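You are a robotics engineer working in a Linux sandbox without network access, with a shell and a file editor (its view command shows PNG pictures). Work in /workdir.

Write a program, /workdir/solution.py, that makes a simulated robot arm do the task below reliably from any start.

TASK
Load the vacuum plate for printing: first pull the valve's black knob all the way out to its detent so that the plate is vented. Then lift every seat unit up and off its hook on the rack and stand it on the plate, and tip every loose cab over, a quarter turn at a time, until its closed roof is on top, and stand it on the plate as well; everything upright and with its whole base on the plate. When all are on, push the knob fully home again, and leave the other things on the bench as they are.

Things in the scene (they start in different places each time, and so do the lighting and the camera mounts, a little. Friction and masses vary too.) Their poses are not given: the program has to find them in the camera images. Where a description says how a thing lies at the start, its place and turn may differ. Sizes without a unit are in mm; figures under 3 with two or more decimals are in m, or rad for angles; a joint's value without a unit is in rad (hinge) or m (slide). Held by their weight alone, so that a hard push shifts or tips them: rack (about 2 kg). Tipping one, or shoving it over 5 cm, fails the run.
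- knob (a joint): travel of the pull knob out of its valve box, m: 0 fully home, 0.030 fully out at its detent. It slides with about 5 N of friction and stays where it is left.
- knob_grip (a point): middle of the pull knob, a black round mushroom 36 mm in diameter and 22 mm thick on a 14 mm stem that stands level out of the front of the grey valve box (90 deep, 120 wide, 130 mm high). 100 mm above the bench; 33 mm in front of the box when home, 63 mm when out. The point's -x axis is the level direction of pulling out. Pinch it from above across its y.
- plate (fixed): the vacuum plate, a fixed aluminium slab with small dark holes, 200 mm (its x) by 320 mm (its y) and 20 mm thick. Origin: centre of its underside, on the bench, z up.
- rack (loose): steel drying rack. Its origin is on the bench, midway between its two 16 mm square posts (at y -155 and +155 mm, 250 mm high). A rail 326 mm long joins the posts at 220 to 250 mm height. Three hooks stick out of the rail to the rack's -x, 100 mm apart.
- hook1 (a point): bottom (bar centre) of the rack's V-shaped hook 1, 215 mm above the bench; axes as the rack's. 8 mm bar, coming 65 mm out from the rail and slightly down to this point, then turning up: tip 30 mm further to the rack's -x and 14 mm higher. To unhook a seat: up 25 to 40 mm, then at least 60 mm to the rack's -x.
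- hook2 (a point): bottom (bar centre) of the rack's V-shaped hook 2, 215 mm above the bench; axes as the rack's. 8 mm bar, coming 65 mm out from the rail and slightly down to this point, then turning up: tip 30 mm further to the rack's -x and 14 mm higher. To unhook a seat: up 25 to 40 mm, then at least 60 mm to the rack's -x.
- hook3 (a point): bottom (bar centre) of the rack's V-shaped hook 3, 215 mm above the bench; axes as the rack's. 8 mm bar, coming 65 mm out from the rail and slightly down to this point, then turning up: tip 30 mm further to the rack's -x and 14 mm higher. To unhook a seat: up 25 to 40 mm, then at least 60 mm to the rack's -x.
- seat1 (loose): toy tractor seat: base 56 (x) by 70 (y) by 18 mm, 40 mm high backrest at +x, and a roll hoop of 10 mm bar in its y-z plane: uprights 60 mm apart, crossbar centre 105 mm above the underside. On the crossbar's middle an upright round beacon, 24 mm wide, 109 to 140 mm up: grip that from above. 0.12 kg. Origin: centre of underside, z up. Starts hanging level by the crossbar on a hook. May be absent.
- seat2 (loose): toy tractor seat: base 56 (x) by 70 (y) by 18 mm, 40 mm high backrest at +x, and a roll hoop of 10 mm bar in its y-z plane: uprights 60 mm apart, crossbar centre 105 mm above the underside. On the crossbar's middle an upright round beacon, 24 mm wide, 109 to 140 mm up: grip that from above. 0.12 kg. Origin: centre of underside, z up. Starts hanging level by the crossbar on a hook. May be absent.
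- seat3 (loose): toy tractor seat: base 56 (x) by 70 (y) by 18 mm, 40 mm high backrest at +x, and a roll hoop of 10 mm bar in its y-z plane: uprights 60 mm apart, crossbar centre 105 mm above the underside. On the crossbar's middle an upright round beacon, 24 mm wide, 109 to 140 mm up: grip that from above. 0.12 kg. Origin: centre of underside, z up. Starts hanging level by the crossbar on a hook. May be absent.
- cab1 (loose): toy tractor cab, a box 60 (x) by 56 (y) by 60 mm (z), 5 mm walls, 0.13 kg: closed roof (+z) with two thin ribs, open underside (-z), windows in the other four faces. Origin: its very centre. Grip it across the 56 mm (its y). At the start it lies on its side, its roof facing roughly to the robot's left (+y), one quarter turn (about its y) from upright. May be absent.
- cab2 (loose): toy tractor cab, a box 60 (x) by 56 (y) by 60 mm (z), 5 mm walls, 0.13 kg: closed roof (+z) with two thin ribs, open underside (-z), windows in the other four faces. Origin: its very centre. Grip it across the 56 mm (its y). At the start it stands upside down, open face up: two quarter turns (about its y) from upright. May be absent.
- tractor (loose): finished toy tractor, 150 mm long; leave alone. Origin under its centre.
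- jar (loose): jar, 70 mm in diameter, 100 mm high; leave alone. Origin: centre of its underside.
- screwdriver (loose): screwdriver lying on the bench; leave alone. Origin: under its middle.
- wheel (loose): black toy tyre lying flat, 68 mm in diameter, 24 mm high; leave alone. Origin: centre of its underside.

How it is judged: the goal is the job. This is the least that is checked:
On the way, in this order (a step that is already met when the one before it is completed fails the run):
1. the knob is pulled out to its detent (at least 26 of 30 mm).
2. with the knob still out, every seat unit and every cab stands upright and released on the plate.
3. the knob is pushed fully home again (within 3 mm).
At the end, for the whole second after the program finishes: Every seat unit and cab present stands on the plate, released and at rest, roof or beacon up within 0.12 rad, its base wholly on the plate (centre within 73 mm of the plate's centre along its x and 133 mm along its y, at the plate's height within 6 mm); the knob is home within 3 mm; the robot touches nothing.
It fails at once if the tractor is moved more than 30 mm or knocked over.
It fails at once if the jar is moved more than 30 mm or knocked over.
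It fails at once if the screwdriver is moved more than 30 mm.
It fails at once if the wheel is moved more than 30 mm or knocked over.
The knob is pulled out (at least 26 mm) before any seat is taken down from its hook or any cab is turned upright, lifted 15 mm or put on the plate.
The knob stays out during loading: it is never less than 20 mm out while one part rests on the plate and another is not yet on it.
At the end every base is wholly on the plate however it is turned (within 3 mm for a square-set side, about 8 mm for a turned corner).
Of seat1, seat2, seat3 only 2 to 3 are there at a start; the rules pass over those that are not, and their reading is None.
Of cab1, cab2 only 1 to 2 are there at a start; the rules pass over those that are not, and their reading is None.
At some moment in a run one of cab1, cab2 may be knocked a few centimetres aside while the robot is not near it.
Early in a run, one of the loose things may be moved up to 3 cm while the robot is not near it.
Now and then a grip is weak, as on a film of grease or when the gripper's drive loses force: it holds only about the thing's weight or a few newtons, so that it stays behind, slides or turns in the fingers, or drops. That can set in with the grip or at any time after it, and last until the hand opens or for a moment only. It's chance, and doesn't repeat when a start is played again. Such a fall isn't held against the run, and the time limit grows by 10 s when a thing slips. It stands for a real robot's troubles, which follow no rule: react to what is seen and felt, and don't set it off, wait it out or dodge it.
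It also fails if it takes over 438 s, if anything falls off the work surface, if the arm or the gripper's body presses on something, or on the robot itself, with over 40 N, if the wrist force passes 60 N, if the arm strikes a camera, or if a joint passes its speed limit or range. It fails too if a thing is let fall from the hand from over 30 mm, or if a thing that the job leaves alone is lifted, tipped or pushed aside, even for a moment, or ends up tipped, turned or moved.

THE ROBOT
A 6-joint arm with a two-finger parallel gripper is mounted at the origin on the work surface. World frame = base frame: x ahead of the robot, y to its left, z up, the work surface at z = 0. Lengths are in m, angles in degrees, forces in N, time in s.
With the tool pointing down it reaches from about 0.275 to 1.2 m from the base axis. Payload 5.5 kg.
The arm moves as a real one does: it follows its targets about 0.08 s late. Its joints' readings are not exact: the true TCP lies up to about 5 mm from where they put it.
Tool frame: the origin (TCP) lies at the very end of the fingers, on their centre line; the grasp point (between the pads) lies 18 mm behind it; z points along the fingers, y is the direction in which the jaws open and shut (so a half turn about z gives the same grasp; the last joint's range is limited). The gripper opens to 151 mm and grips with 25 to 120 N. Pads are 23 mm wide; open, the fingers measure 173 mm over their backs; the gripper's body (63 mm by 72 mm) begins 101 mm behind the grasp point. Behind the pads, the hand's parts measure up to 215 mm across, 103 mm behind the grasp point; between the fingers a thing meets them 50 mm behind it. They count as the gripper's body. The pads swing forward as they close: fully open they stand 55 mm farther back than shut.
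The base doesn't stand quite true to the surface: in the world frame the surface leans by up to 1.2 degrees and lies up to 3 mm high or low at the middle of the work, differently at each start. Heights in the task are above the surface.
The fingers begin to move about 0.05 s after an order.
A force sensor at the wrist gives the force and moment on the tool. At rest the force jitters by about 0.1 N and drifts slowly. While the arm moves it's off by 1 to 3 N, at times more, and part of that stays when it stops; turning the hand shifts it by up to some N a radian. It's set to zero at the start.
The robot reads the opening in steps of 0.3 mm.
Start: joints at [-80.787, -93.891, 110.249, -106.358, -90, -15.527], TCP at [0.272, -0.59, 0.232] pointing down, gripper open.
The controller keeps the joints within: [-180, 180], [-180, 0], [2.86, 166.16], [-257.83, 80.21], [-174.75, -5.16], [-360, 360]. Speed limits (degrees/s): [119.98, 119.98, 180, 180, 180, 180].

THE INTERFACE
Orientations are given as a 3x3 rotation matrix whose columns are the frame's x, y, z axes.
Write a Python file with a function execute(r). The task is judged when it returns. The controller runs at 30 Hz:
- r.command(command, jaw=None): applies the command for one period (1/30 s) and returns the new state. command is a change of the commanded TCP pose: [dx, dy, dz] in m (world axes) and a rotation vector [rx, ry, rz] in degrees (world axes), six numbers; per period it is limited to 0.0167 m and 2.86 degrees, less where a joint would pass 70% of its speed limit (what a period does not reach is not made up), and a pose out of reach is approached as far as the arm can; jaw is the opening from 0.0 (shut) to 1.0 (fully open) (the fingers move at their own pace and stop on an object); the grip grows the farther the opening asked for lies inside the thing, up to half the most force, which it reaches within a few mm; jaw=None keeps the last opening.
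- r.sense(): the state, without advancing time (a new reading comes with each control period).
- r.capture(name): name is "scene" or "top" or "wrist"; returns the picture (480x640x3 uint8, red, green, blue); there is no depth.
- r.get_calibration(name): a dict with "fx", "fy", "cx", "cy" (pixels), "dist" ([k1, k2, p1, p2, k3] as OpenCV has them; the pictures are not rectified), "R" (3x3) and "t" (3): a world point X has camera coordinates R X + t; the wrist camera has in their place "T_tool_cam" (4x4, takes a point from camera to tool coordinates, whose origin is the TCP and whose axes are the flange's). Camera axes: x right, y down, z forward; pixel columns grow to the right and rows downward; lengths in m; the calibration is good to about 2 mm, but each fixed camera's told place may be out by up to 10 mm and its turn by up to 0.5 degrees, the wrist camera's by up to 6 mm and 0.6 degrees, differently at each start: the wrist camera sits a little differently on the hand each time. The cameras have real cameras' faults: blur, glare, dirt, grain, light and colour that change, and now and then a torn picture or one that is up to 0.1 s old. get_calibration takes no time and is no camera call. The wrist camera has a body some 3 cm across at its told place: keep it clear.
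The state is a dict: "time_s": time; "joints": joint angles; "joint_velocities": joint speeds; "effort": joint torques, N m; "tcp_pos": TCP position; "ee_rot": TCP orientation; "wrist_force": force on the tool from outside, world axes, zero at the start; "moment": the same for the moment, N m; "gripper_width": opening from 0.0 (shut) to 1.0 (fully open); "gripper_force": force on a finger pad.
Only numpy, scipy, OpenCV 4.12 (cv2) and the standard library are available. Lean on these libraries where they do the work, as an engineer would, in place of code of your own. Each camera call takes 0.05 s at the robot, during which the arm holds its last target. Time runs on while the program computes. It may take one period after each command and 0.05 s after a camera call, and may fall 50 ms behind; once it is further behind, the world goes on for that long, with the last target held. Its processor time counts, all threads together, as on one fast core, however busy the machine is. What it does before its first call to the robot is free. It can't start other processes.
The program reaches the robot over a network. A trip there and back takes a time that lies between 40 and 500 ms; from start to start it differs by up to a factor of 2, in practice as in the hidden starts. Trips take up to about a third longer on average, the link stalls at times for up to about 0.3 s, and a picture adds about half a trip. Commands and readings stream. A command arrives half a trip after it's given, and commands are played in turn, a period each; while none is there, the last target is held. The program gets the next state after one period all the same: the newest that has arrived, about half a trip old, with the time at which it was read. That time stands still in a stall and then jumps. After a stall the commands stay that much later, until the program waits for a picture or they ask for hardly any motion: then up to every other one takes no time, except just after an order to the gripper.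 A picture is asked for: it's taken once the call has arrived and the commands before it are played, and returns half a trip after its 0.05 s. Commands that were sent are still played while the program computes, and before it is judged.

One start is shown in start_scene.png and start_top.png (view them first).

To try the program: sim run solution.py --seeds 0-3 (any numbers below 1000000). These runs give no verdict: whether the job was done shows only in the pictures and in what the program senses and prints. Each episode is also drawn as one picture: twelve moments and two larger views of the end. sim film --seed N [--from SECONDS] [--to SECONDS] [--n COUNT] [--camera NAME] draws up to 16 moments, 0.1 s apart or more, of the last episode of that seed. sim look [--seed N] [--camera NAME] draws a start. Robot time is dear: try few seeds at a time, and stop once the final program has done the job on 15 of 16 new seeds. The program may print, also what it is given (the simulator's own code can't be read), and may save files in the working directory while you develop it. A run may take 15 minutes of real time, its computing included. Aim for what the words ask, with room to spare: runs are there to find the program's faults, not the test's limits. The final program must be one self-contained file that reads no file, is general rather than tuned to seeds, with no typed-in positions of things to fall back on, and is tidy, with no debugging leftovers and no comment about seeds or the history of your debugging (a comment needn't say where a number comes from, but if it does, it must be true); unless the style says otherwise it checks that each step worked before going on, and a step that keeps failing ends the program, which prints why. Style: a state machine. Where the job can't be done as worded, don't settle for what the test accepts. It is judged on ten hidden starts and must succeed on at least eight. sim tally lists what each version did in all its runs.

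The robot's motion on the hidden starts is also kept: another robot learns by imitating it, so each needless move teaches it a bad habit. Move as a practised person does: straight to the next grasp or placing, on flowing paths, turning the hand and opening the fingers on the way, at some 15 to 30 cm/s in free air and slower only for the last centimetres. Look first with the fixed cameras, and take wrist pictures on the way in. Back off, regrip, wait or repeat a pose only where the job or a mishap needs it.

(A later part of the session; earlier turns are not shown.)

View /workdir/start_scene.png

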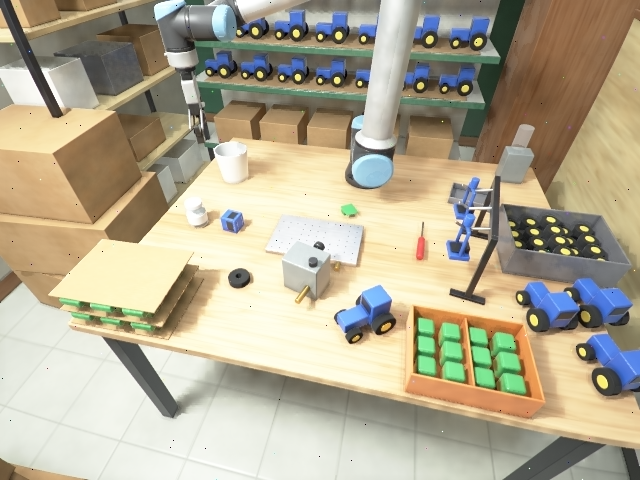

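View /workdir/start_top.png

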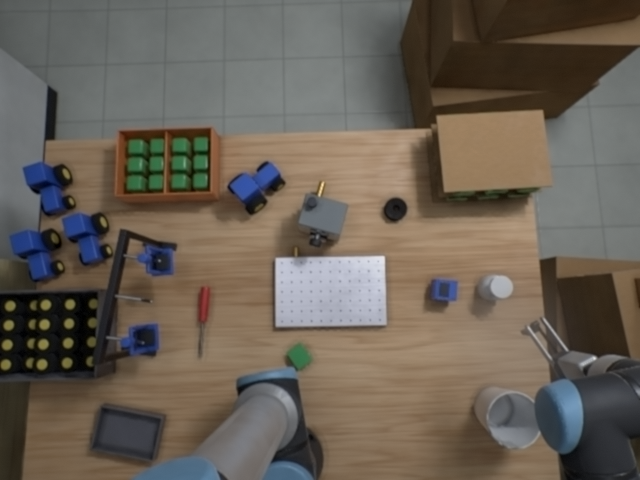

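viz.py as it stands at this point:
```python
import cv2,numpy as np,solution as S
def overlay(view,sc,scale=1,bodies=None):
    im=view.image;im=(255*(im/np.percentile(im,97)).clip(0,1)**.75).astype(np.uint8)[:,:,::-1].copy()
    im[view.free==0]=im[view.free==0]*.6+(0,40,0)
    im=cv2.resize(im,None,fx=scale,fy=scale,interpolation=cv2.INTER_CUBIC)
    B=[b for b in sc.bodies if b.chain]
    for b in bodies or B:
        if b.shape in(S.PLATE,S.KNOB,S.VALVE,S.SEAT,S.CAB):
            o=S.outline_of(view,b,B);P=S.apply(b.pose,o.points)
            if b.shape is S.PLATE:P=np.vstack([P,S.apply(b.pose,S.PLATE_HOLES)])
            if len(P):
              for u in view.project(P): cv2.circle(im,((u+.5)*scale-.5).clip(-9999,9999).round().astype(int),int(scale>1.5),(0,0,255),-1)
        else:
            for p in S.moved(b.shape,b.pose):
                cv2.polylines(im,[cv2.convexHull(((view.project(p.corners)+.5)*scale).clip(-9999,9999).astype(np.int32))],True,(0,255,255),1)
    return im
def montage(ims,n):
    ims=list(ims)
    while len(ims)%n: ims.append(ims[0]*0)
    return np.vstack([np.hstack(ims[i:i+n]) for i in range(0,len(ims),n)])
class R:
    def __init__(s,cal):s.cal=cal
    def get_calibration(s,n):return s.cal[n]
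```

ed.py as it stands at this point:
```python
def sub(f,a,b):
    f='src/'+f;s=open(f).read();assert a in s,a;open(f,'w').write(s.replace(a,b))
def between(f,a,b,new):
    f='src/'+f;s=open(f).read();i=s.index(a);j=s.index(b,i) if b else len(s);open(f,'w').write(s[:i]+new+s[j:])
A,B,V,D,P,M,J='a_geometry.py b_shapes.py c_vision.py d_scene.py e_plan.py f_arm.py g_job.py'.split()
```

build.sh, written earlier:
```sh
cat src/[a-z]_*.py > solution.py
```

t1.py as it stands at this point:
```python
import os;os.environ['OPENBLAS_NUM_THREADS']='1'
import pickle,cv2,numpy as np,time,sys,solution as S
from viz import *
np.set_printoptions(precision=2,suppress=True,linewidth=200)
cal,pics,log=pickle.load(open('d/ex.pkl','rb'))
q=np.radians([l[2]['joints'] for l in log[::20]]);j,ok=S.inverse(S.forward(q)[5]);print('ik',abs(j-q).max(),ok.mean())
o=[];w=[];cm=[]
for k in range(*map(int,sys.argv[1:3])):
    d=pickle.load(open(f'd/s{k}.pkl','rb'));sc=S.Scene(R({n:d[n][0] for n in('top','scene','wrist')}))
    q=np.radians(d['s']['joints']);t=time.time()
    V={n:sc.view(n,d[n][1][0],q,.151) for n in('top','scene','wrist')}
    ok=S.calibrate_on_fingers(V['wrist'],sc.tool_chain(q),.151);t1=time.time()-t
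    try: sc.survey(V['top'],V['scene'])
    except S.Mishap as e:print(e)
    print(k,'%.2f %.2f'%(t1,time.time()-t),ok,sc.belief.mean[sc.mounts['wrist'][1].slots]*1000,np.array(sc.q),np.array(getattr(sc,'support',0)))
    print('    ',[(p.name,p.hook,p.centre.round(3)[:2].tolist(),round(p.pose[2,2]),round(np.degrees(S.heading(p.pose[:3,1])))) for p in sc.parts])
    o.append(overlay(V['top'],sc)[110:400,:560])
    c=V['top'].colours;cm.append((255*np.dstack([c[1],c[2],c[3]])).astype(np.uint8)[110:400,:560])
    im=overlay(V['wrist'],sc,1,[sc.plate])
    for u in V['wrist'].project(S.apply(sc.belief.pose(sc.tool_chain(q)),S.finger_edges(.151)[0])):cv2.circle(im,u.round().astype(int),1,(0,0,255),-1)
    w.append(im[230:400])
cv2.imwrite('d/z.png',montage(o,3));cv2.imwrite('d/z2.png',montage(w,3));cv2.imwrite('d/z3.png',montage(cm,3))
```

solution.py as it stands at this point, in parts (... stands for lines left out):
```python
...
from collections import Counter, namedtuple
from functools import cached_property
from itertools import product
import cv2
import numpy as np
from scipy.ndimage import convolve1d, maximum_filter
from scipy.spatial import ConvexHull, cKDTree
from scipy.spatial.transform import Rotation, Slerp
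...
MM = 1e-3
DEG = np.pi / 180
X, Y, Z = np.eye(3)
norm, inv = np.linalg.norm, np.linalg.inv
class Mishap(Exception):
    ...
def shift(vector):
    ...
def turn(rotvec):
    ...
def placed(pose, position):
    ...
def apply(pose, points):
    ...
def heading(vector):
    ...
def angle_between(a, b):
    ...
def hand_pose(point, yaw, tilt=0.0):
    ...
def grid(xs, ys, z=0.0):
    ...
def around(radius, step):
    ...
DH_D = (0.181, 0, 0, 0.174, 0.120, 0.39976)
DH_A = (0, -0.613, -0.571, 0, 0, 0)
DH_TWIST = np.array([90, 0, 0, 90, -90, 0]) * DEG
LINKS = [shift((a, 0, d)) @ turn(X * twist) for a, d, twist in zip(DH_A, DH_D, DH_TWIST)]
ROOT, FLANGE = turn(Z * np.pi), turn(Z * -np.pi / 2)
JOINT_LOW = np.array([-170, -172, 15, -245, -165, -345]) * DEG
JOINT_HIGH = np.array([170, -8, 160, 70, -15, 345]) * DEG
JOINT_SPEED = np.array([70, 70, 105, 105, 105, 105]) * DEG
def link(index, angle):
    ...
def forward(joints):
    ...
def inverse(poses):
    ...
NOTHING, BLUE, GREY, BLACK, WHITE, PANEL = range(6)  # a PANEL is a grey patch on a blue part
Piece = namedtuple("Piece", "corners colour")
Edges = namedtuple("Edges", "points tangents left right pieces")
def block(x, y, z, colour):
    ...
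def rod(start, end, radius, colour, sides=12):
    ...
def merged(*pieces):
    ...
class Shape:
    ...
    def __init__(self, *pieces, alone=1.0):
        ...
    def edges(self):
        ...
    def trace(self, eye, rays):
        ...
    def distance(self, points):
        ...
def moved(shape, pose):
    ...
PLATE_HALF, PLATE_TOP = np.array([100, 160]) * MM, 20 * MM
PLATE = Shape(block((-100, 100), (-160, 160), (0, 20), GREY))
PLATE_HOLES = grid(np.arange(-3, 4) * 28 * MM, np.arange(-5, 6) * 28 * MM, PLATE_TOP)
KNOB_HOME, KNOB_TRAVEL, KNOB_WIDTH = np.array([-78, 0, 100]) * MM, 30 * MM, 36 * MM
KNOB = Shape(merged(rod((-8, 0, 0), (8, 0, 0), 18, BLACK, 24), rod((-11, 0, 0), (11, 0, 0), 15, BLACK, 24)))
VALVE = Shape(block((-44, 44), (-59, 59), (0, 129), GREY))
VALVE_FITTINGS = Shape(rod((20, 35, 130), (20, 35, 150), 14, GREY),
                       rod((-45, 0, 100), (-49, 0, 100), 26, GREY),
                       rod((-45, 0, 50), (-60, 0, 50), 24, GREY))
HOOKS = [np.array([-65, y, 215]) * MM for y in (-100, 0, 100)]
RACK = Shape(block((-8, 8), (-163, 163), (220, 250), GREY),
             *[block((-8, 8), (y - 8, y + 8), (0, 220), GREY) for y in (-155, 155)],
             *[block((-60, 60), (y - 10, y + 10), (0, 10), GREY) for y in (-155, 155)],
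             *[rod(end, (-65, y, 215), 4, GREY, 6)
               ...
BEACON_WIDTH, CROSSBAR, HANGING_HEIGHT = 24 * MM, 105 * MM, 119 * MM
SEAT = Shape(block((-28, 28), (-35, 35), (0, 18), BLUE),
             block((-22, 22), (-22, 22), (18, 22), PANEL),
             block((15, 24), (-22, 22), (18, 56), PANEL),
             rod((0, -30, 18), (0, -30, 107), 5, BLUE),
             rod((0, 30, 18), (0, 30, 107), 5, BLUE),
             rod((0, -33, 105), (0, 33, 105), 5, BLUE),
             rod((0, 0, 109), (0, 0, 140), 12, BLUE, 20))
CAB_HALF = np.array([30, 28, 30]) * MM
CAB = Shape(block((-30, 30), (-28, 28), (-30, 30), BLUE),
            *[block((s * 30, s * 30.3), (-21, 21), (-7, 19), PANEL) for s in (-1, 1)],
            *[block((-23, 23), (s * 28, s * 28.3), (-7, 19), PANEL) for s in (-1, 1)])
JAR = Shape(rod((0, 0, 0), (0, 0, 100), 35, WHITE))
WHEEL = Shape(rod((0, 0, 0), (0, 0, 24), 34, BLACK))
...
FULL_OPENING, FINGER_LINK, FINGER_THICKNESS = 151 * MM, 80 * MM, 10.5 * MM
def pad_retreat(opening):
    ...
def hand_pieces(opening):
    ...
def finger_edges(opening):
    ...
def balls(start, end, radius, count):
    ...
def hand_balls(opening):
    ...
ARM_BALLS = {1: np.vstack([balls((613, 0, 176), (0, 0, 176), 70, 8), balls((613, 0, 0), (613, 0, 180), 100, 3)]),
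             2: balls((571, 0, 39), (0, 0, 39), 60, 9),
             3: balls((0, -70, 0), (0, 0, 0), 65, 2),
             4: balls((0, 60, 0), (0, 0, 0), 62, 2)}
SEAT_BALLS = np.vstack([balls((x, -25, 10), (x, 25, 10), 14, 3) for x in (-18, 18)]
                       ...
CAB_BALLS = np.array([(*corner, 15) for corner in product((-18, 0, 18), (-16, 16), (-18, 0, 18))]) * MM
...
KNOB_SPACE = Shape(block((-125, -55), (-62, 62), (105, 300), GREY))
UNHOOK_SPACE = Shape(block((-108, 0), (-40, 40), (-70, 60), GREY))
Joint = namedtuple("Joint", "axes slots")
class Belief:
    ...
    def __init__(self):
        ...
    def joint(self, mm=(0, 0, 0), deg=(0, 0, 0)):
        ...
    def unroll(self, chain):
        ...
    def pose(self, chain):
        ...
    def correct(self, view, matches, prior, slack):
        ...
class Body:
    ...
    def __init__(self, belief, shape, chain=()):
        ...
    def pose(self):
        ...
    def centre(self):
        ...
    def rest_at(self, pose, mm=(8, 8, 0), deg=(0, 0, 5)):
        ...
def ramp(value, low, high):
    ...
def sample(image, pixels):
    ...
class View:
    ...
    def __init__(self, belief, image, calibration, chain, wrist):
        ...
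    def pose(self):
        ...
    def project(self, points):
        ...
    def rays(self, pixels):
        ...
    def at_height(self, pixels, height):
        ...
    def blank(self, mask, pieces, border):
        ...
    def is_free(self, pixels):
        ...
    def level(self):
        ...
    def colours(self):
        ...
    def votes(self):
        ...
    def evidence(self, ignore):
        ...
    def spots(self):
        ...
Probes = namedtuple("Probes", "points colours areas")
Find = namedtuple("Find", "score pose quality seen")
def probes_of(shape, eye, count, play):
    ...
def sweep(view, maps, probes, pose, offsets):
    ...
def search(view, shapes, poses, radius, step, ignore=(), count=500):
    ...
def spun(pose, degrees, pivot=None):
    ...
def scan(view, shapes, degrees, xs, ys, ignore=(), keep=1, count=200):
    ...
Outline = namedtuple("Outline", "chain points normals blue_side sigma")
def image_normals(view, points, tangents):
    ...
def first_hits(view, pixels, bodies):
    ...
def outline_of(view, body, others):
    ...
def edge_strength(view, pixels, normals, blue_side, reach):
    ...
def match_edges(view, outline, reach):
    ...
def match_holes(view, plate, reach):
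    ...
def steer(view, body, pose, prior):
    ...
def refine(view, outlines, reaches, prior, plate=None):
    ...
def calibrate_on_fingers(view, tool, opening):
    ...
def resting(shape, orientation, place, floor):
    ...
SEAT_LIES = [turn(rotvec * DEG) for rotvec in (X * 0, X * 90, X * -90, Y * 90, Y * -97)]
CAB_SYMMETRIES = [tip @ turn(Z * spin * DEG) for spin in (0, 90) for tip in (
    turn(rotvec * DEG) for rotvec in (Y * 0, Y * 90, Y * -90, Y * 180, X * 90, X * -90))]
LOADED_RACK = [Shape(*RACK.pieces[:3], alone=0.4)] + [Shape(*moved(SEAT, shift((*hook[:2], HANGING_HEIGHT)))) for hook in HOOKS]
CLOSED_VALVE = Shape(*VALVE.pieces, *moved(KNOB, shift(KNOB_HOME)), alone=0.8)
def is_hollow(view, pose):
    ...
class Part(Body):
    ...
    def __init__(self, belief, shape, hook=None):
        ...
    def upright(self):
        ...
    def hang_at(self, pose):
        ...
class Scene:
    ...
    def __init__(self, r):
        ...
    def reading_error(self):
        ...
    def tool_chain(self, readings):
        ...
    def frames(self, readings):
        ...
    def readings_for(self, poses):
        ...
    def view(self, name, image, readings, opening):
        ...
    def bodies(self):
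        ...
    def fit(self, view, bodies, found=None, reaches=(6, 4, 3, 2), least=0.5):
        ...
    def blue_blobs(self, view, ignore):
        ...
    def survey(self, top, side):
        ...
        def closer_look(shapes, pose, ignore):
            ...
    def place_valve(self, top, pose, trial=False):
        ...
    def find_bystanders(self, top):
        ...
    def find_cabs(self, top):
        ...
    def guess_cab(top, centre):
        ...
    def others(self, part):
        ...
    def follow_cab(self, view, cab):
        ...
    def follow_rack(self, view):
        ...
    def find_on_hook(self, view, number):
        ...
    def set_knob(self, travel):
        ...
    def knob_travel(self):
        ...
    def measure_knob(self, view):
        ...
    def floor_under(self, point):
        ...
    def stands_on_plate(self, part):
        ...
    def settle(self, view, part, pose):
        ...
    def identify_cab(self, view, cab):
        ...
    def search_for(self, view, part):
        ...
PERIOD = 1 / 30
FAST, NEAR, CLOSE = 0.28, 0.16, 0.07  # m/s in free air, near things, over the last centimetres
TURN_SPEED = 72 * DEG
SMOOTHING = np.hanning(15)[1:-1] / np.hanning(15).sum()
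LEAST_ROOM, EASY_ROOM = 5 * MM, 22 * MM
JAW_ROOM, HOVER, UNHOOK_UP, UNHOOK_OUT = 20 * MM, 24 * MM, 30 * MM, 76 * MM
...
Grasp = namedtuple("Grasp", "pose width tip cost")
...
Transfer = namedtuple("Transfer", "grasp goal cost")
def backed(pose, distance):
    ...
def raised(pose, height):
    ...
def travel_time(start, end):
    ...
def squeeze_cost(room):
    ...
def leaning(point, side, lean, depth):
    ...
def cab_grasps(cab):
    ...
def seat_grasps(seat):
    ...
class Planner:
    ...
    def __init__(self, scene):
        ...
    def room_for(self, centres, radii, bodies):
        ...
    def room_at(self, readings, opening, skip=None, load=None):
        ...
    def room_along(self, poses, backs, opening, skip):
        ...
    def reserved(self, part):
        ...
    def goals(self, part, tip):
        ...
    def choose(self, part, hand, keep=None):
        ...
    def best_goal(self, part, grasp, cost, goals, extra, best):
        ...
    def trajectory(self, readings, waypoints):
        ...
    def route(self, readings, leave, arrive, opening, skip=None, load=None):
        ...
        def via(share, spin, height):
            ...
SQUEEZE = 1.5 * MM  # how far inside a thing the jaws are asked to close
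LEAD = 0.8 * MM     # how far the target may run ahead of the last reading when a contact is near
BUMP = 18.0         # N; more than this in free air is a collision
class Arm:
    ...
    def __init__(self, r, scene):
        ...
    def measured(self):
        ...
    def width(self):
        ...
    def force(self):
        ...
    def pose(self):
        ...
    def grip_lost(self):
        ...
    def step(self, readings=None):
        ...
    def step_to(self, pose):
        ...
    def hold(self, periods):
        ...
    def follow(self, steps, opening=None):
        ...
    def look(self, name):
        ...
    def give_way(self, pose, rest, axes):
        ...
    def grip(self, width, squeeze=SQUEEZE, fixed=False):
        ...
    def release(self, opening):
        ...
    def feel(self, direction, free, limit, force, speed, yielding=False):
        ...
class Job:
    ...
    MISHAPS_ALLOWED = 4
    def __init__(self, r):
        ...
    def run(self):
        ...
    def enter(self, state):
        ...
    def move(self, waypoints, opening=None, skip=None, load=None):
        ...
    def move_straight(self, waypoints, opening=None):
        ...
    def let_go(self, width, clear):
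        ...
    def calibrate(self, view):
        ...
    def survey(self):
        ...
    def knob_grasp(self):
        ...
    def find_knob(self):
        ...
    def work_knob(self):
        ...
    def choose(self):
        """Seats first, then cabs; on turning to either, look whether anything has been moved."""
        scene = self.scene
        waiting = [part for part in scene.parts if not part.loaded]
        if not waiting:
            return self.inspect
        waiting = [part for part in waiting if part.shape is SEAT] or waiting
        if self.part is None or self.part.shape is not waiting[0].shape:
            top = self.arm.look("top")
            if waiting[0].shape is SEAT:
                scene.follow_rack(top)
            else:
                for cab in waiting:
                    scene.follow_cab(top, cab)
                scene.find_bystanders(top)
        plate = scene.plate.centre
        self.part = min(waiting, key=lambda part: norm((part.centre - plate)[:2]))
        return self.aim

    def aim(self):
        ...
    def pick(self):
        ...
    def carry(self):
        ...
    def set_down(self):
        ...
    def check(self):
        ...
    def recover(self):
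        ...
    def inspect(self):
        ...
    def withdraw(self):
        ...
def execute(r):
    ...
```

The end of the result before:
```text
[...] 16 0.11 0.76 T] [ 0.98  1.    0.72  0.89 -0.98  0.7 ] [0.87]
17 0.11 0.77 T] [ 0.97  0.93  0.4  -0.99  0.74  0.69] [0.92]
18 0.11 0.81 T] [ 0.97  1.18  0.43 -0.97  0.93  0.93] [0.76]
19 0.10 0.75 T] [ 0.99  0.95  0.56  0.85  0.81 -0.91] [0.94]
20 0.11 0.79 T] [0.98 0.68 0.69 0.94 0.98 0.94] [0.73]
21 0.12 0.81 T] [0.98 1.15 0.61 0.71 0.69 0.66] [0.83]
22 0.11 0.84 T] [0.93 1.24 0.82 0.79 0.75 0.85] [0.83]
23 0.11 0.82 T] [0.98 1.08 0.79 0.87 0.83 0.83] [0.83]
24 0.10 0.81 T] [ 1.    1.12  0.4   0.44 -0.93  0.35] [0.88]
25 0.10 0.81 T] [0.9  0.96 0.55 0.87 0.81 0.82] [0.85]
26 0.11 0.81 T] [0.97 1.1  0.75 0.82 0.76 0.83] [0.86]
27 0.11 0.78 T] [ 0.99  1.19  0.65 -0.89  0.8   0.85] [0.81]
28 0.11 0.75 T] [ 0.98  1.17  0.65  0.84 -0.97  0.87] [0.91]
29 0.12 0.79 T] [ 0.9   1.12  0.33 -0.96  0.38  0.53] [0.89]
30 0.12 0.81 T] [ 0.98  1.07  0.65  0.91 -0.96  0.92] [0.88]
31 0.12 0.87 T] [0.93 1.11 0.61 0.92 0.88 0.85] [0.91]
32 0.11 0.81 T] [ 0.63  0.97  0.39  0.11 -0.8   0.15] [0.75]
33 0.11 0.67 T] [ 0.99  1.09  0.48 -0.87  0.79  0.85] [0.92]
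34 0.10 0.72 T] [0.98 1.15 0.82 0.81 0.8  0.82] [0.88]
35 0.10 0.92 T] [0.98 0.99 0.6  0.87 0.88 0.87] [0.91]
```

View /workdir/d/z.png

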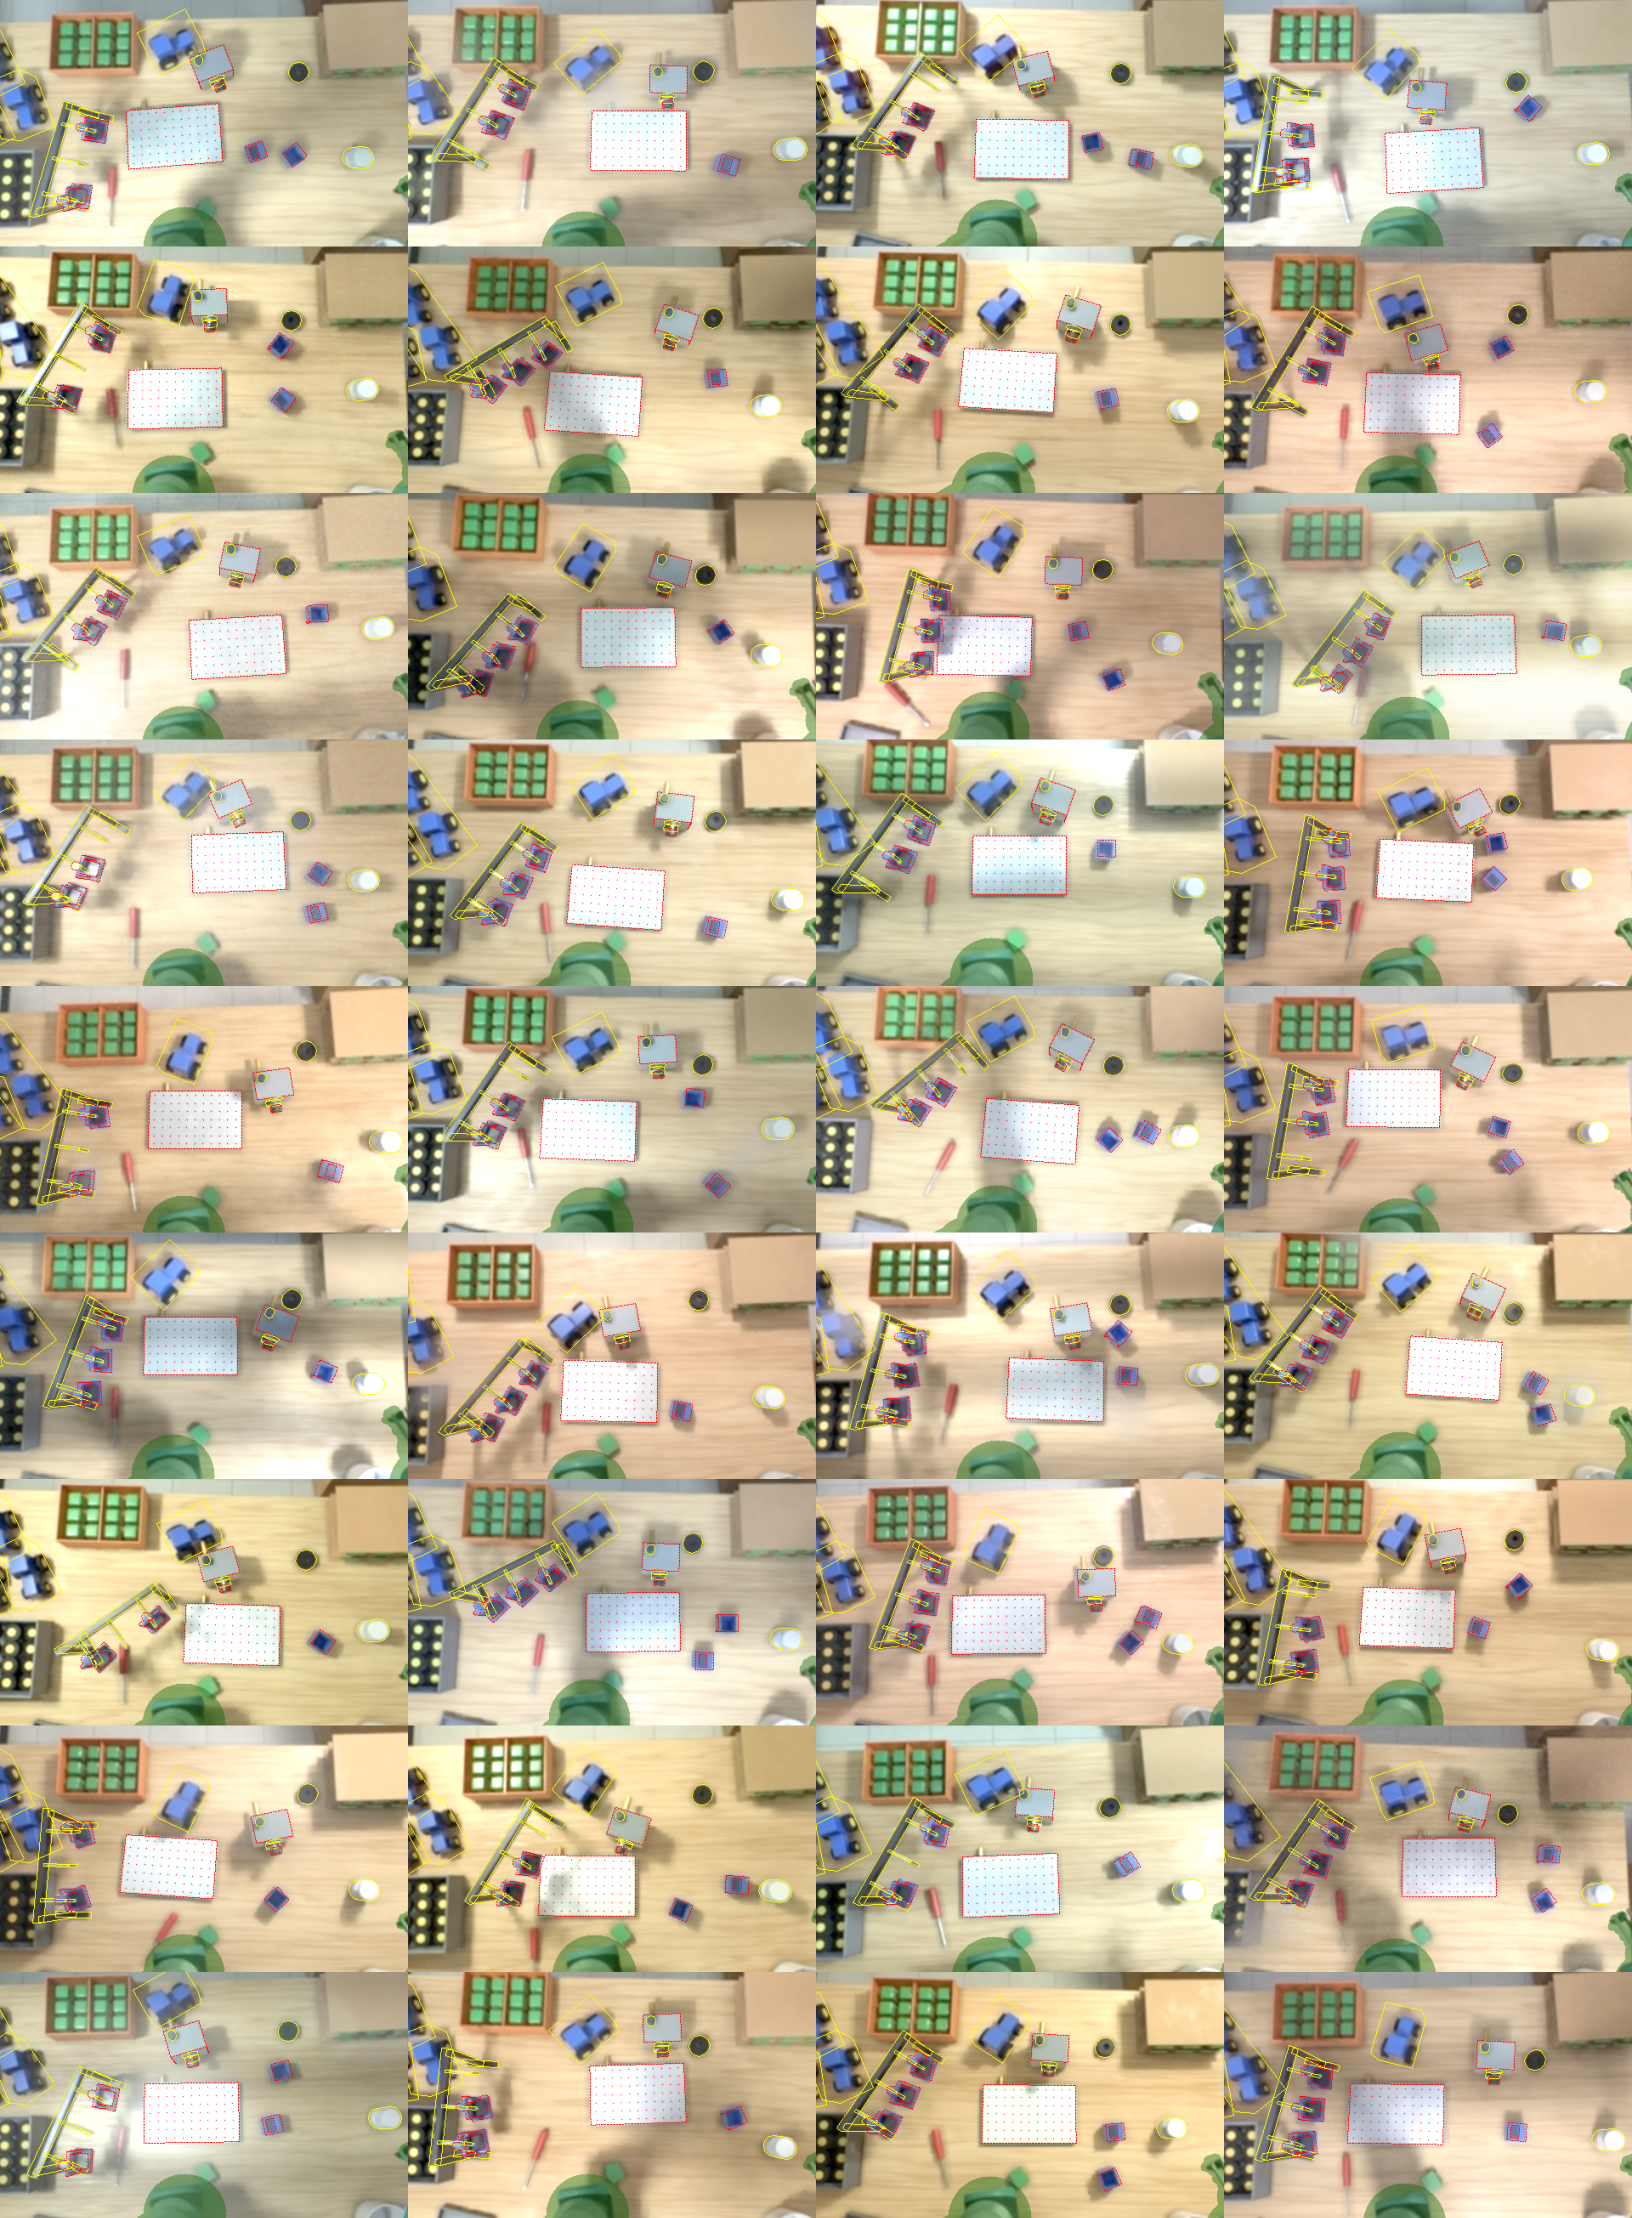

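```bash
cd /workdir; cat > t2.py <<'E'
import os;os.environ['OPENBLAS_NUM_THREADS']='1'
import pickle,cv2,numpy as np,time,sys,solution as S
from viz import *
from multiprocessing import Pool
class Fake(R):
    def __init__(s,d): s.d=d;s.cal={n:d[n][0] for n in('top','scene','wrist')}
    def sense(s): return s.d['s']
    def capture(s,n): return s.d[n][1][0]
def one(k):
    d=pickle.load(open(f'd/s{k%100}.pkl','rb'));J=S.Job(Fake(d));J.survey();sc,arm,pl=J.scene,J.arm,J.planner;out=[];T=[0];cpu=[]
    rng=np.random.default_rng(k)
    if k>=100:
        for p in sc.parts:
            if p.shape is S.CAB:
                for _ in range(30):
                    old=p.pose;new=S.shift((*rng.uniform(-.04,.04,2),0))@S.spun(old,[rng.uniform(-15,15)])[0]
                    if pl.room_for(S.apply(new,p.balls[:,:3])[None]+[0,0,.0],p.balls[:,3],[b for b in sc.bodies if b is not p and b is not sc.plate])[0]>.004 and sc.plate.shape.distance(S.apply(np.linalg.inv(sc.plate.pose),new[None,:3,3]))[0]>.05: p.rest_at(new);break
    def follow(steps,opening=None):
        arm.readings=steps[-1];T[0]+=len(steps)/30
        if opening: arm.opening=opening
    arm.follow=follow;arm.grip=lambda w,*a,**k:setattr(arm,'opening',w);arm.release=lambda o:setattr(arm,'opening',o)
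    try:
        J.move([(J.knob_grasp()@S.shift((-.01,0,-.1)),S.FAST)],.06);J.move_straight([(J.knob_grasp(),.1)]);sc.set_knob(.03);J.move_straight([(J.knob_grasp(),.1)]);J.let_go(.036,.055)
        while True:
            w=[p for p in sc.parts if not p.loaded]
            if not w:break
            J.part=part=J.next_part(w)
            t=time.time();g=pl.choose(part,arm.pose).grasp
            J.move([(S.backed(g.pose,.08 if part.hook is not None else .11),S.FAST)],g.width+S.JAW_ROOM);cpu.append(time.time()-t)
            for n in range(5):
                t=time.time();J.pick();cpu.append(time.time()-t);tr=J.transfer;g=tr.grasp
                r1=pl.room_along(g.pose[None],(0,.03),g.width+S.JAW_ROOM,part)[0]
                t=time.time();J.carry();cpu.append(time.time()-t);part.hook=None;part.chain=(tr.goal,)
                h=tr.goal@np.linalg.inv(J.in_hand);J.move_straight([(h,.1)]);J.let_go(g.width,.06)
                r2=pl.room_along(h[None],(0,),g.width+S.JAW_ROOM,part)[0]
                lean=lambda p:round(np.degrees(np.arcsin(-p[2,0])))
                loc=(np.linalg.inv(sc.plate.pose)@tr.goal)[:2,3]*1000
                out.append(f"{part.name[0]}[{lean(g.pose)}>{lean(h)} w{g.width*1000:.0f} r{r1*1000:.0f}/{r2*1000:.0f} t{np.degrees(S.angle_between(g.pose,h)):.0f} @{loc[0]:.0f},{loc[1]:.0f}]")
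                if sc.stands_on_plate(part): part.loaded=True;break
        J.move([(J.knob_grasp()@S.shift((-.01,0,-.1)),S.FAST)],.06)
        out.append('k%.0f'%(1000*pl.room_along(J.knob_grasp()[None],(0,.03),.06,sc.knob)[0]))
    except S.Mishap as e: out.append('FAIL '+str(e))
    return f'{k} T{T[0]:.0f} cpu{sum(cpu):.1f}/{max(cpu):.1f} '+' '.join(out)
if __name__=='__main__':
    for l in Pool(4).imap(one,eval(sys.argv[1])):print(l)
E
python3 - <<'E'
from ed import *
sub(J,"""        waiting = [part for part in waiting if part.shape is SEAT] or waiting
""","""        waiting = [part for part in waiting if part.shape is SEAT] or waiting
""")
sub(J,"""        plate = scene.plate.centre
        self.part = min(waiting, key=lambda part: norm((part.centre - plate)[:2]))
        return self.aim
""","""        self.part = self.next_part(waiting)
        return self.aim

    def next_part(self, waiting):
        waiting = [part for part in waiting if part.shape is SEAT] or waiting
        plate = self.scene.plate.centre
        return min(waiting, key=lambda part: norm((part.centre - plate)[:2]))
""")
E
sh build.sh; python3 t2.py "range(36)"
```

```text
0 T34 cpu1.8/0.3 s[0>0 w24 r21/38 t11 @48,120] s[0>0 w24 r24/28 t11 @-48,120] c[45>-45 w56 r28/28 t91 @-60,-108] c[-45>45 w56 r28/28 t91 @-64,-369] c[-45>45 w56 r28/24 t99 @48,-108] k30
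1 T25 cpu0.9/0.2 s[0>0 w24 r20/44 t17 @48,120] s[0>0 w24 r23/28 t23 @-48,120] c[45>-45 w56 r28/28 t91 @-60,-108] k35
2 T34 cpu1.5/0.3 s[0>0 w24 r23/44 t27 @48,120] s[0>0 w24 r21/28 t21 @-48,120] c[-45>45 w56 r28/28 t90 @23,-206] c[-45>45 w56 r28/28 t172 @60,-108] c[-45>45 w56 r28/20 t91 @-60,-108] FAIL there is no free path for the arm
3 T31 cpu0.9/0.2 s[0>0 w24 r21/44 t4 @48,120] s[0>0 w24 r21/28 t4 @-48,120] c[-45>45 w56 r17/28 t91 @183,-360] c[-45>45 w56 r22/28 t94 @60,-108] k34
4 T39 cpu2.0/0.4 s[0>0 w24 r17/44 t18 @48,120] s[0>0 w24 r20/28 t18 @-48,120] c[-45>45 w56 r28/28 t90 @-14,-333] c[-45>45 w56 r28/20 t101 @-48,-108] c[-45>45 w56 r15/23 t91 @140,-394] c[-55>35 w56 r27/23 t96 @48,-120] k35
5 T31 cpu1.4/0.3 s[0>0 w24 r20/26 t53 @60,108] s[0>0 w24 r18/39 t37 @-48,120] s[0>0 w24 r18/44 t31 @-48,36] c[45>-45 w56 r28/28 t90 @60,-108] k35
6 T24 cpu0.7/0.1 s[0>0 w24 r19/40 t22 @48,120] s[0>0 w24 r22/28 t22 @-48,120] c[45>-45 w56 r28/28 t91 @-60,-108] k35
7 T40 cpu2.1/0.3 s[0>0 w24 r19/44 t9 @48,120] s[0>0 w24 r18/28 t3 @-48,120] c[0>0 w56 r33/33 t15 @-7,-258] c[35>-55 w56 r29/27 t92 @-60,-108] c[-45>45 w56 r27/27 t90 @163,-297] c[-55>35 w56 r27/19 t111 @36,-96] k20
8 T29 cpu1.0/0.2 s[0>0 w24 r19/44 t28 @48,120] s[0>0 w24 r19/28 t34 @-48,120] c[-45>45 w56 r19/27 t90 @95,-249] c[-45>45 w56 r28/28 t121 @48,-120] FAIL there is no free path for the arm
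9 T35 cpu2.2/0.4 s[0>0 w24 r22/44 t28 @48,120] s[0>0 w24 r18/28 t16 @-48,120] s[0>0 w24 r19/44 t16 @-48,36] c[-45>45 w56 r28/28 t90 @16,-281] c[-45>45 w56 r28/28 t103 @48,-120] FAIL there is no free path for the arm
10 T41 cpu1.8/0.2 s[0>0 w24 r18/24 t6 @48,72] s[0>0 w24 r22/22 t0 @-48,96] s[0>0 w24 r17/44 t6 @-48,12] c[-45>45 w56 r9/28 t91 @60,-108] c[35>-55 w56 r21/27 t94 @-132,-436] c[45>-45 w56 r28/16 t113 @-48,-120] k35
11 T34 cpu1.5/0.2 s[0>0 w24 r19/44 t19 @48,120] s[0>0 w24 r24/28 t31 @-48,120] s[0>0 w24 r24/44 t37 @-48,36] c[45>-45 w56 r28/28 t91 @130,-321] c[45>-45 w56 r28/28 t90 @60,-108] k35
12 T37 cpu1.9/0.3 s[0>0 w24 r19/44 t15 @-48,120] s[0>0 w24 r22/28 t21 @48,120] c[45>-45 w56 r27/22 t91 @-52,-240] c[45>-45 w56 r28/28 t96 @-48,-120] c[-45>45 w56 r28/20 t114 @36,-120] k35
13 T30 cpu1.1/0.2 s[0>0 w24 r18/44 t13 @48,120] s[0>0 w24 r22/28 t19 @-48,120] s[0>0 w24 r19/44 t13 @-48,36] c[45>-45 w56 r28/28 t90 @-60,-108] k35
14 T29 cpu1.0/0.2 s[0>0 w24 r20/44 t16 @48,120] s[0>0 w24 r22/28 t22 @-48,120] c[45>-45 w56 r28/22 t90 @53,-261] c[45>-45 w56 r28/18 t90 @-60,-108] k35
15 T46 cpu1.8/0.2 s[0>0 w24 r20/44 t8 @48,120] s[0>0 w24 r22/28 t8 @-48,120] s[0>0 w24 r20/44 t8 @-48,36] c[-45>45 w56 r28/28 t90 @-51,-231] c[-45>45 w56 r28/28 t152 @-60,-108] c[45>-45 w56 r28/25 t91 @12,-269] c[45>-45 w56 r28/14 t94 @60,-108] k19
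16 T26 cpu1.2/0.3 s[0>0 w24 r16/44 t9 @-48,120] s[0>0 w24 r22/28 t3 @48,120] c[-45>45 w56 r28/20 t91 @-60,-108] k35
17 T38 cpu1.5/0.2 s[0>0 w24 r23/30 t25 @48,120] s[0>0 w24 r22/28 t19 @-48,120] c[-45>45 w56 r26/28 t90 @56,-353] c[-45>45 w56 r28/28 t117 @-48,-120] c[45>-45 w56 r28/28 t146 @48,-120] k35
18 T35 cpu1.3/0.2 s[0>0 w24 r20/44 t27 @48,120] s[0>0 w24 r21/28 t27 @-48,120] c[45>-45 w56 r28/22 t90 @-41,-267] c[45>-45 w56 r28/28 t96 @-60,-108] c[45>-45 w56 r28/20 t93 @60,-108] k35
19 T35 cpu2.0/0.6 s[0>0 w24 r18/28 t12 @48,120] s[0>0 w24 r21/28 t12 @-48,120] c[-45>45 w56 r23/28 t91 @-69,-359] c[-45>45 w56 r19/21 t90 @-60,-96] c[-25>65 w56 r30/8 t163 @-12,-12] FAIL there is no free path for the arm
20 T36 cpu1.8/0.3 s[0>0 w24 r19/44 t6 @48,120] s[0>0 w24 r21/28 t0 @-48,120] s[0>0 w24 r17/44 t6 @-48,36] c[-35>55 w56 r29/26 t90 @-183,-427] c[-45>45 w56 r28/24 t107 @48,-120] k35
21 T30 cpu1.0/0.2 s[0>0 w24 r22/38 t25 @48,120] s[0>0 w24 r22/28 t25 @-48,120] s[0>0 w24 r19/44 t19 @-48,36] c[35>-55 w56 r22/27 t90 @-60,-108] k35
22 T43 cpu1.9/0.2 s[0>0 w24 r18/44 t15 @48,120] s[0>0 w24 r16/28 t9 @-48,120] s[0>0 w24 r20/44 t9 @-48,36] c[-45>45 w56 r22/28 t90 @60,-108] c[45>-45 w56 r26/25 t91 @164,-235] c[45>-45 w56 r28/16 t95 @-48,-120] k22
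23 T42 cpu1.6/0.2 s[0>0 w24 r23/44 t25 @48,120] s[0>0 w24 r22/28 t19 @-48,120] s[0>0 w24 r22/44 t19 @-48,36] c[45>-45 w56 r28/28 t93 @-60,-108] c[-25>65 w56 r17/25 t98 @-253,-375] c[-45>45 w56 r18/16 t92 @48,-120] FAIL there is no free path for the arm
24 T30 cpu1.0/0.2 s[0>0 w24 r23/44 t42 @-60,108] s[0>0 w24 r23/39 t42 @48,120] c[-45>45 w56 r28/28 t90 @-18,-266] c[-45>45 w56 r28/28 t102 @-48,-120] k35
25 T42 cpu2.1/0.3 s[0>0 w24 r20/44 t39 @60,108] s[0>0 w24 r21/44 t45 @-60,108] s[0>0 w24 r20/28 t45 @-60,12] c[35>-55 w56 r29/27 t90 @-60,-108] c[-45>45 w56 r17/21 t90 @24,-290] c[-35>55 w56 r29/16 t169 @48,-108] k12
26 T37 cpu2.9/0.4 s[0>0 w24 r22/31 t7 @48,120] s[0>0 w24 r19/29 t7 @-48,96] s[0>0 w24 r23/44 t19 @48,36] c[-25>65 w56 r30/25 t98 @-96,-444] c[-45>45 w56 r18/24 t121 @-60,-108] FAIL there is no free path for the arm
27 T36 cpu1.6/0.3 s[0>0 w24 r16/44 t19 @-48,120] s[0>0 w24 r19/28 t13 @48,120] c[-45>45 w56 r28/28 t91 @-60,-108] c[45>-45 w56 r28/28 t90 @119,-379] c[45>-45 w56 r28/18 t97 @60,-108] k23
28 T30 cpu0.8/0.2 s[0>0 w24 r16/44 t21 @48,120] s[0>0 w24 r18/28 t27 @-48,120] c[25>-65 w56 r28/24 t94 @-91,-281] c[45>-45 w56 r28/18 t91 @-60,-108] k35
29 T35 cpu1.4/0.2 s[0>0 w24 r22/20 t17 @48,84] s[0>0 w24 r19/30 t11 @-48,120] c[45>-45 w56 r28/28 t90 @-75,-276] c[45>-45 w56 r28/15 t92 @-60,-108] c[-45>45 w56 r28/14 t90 @-60,-12] k35
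30 T24 cpu0.7/0.1 s[0>0 w24 r17/44 t11 @48,120] s[0>0 w24 r23/28 t23 @-48,120] c[45>-45 w56 r28/28 t94 @60,-108] k35
31 T44 cpu1.6/0.2 s[0>0 w24 r18/44 t13 @48,120] s[0>0 w24 r20/28 t13 @-48,120] s[0>0 w24 r21/44 t19 @-48,36] c[45>-45 w56 r23/28 t91 @-82,-253] c[45>-45 w56 r22/28 t109 @48,-120] c[-45>45 w56 r28/28 t108 @-48,-108] k18
32 T34 cpu1.4/0.2 s[0>0 w24 r17/44 t12 @48,120] s[0>0 w24 r16/28 t0 @-48,120] c[45>-45 w56 r28/28 t91 @-60,-108] c[-45>45 w56 r28/28 t90 @133,-274] c[-45>45 w56 r28/20 t171 @60,-108] FAIL there is no free path for the arm
33 T32 cpu0.8/0.2 s[0>0 w24 r20/44 t13 @-48,120] s[0>0 w24 r18/28 t13 @48,120] c[45>-45 w56 r28/28 t90 @-88,-285] c[45>-45 w56 r28/18 t92 @-60,-108] k35
34 T40 cpu2.4/0.3 s[0>0 w24 r17/44 t13 @48,120] s[0>0 w24 r20/28 t19 @-48,120] s[0>0 w24 r24/44 t25 @-48,36] c[45>-45 w56 r28/28 t90 @-60,-108] c[-45>45 w56 r28/28 t94 @-184,-295] c[-55>35 w56 r27/29 t124 @48,-120] FAIL there is no free path for the arm
35 T30 cpu1.0/0.2 s[0>0 w24 r22/44 t0 @-48,120] s[0>0 w24 r19/28 t0 @48,120] s[0>0 w24 r15/44 t12 @-48,36] c[-45>45 w56 r28/28 t90 @-60,-108] k35
```

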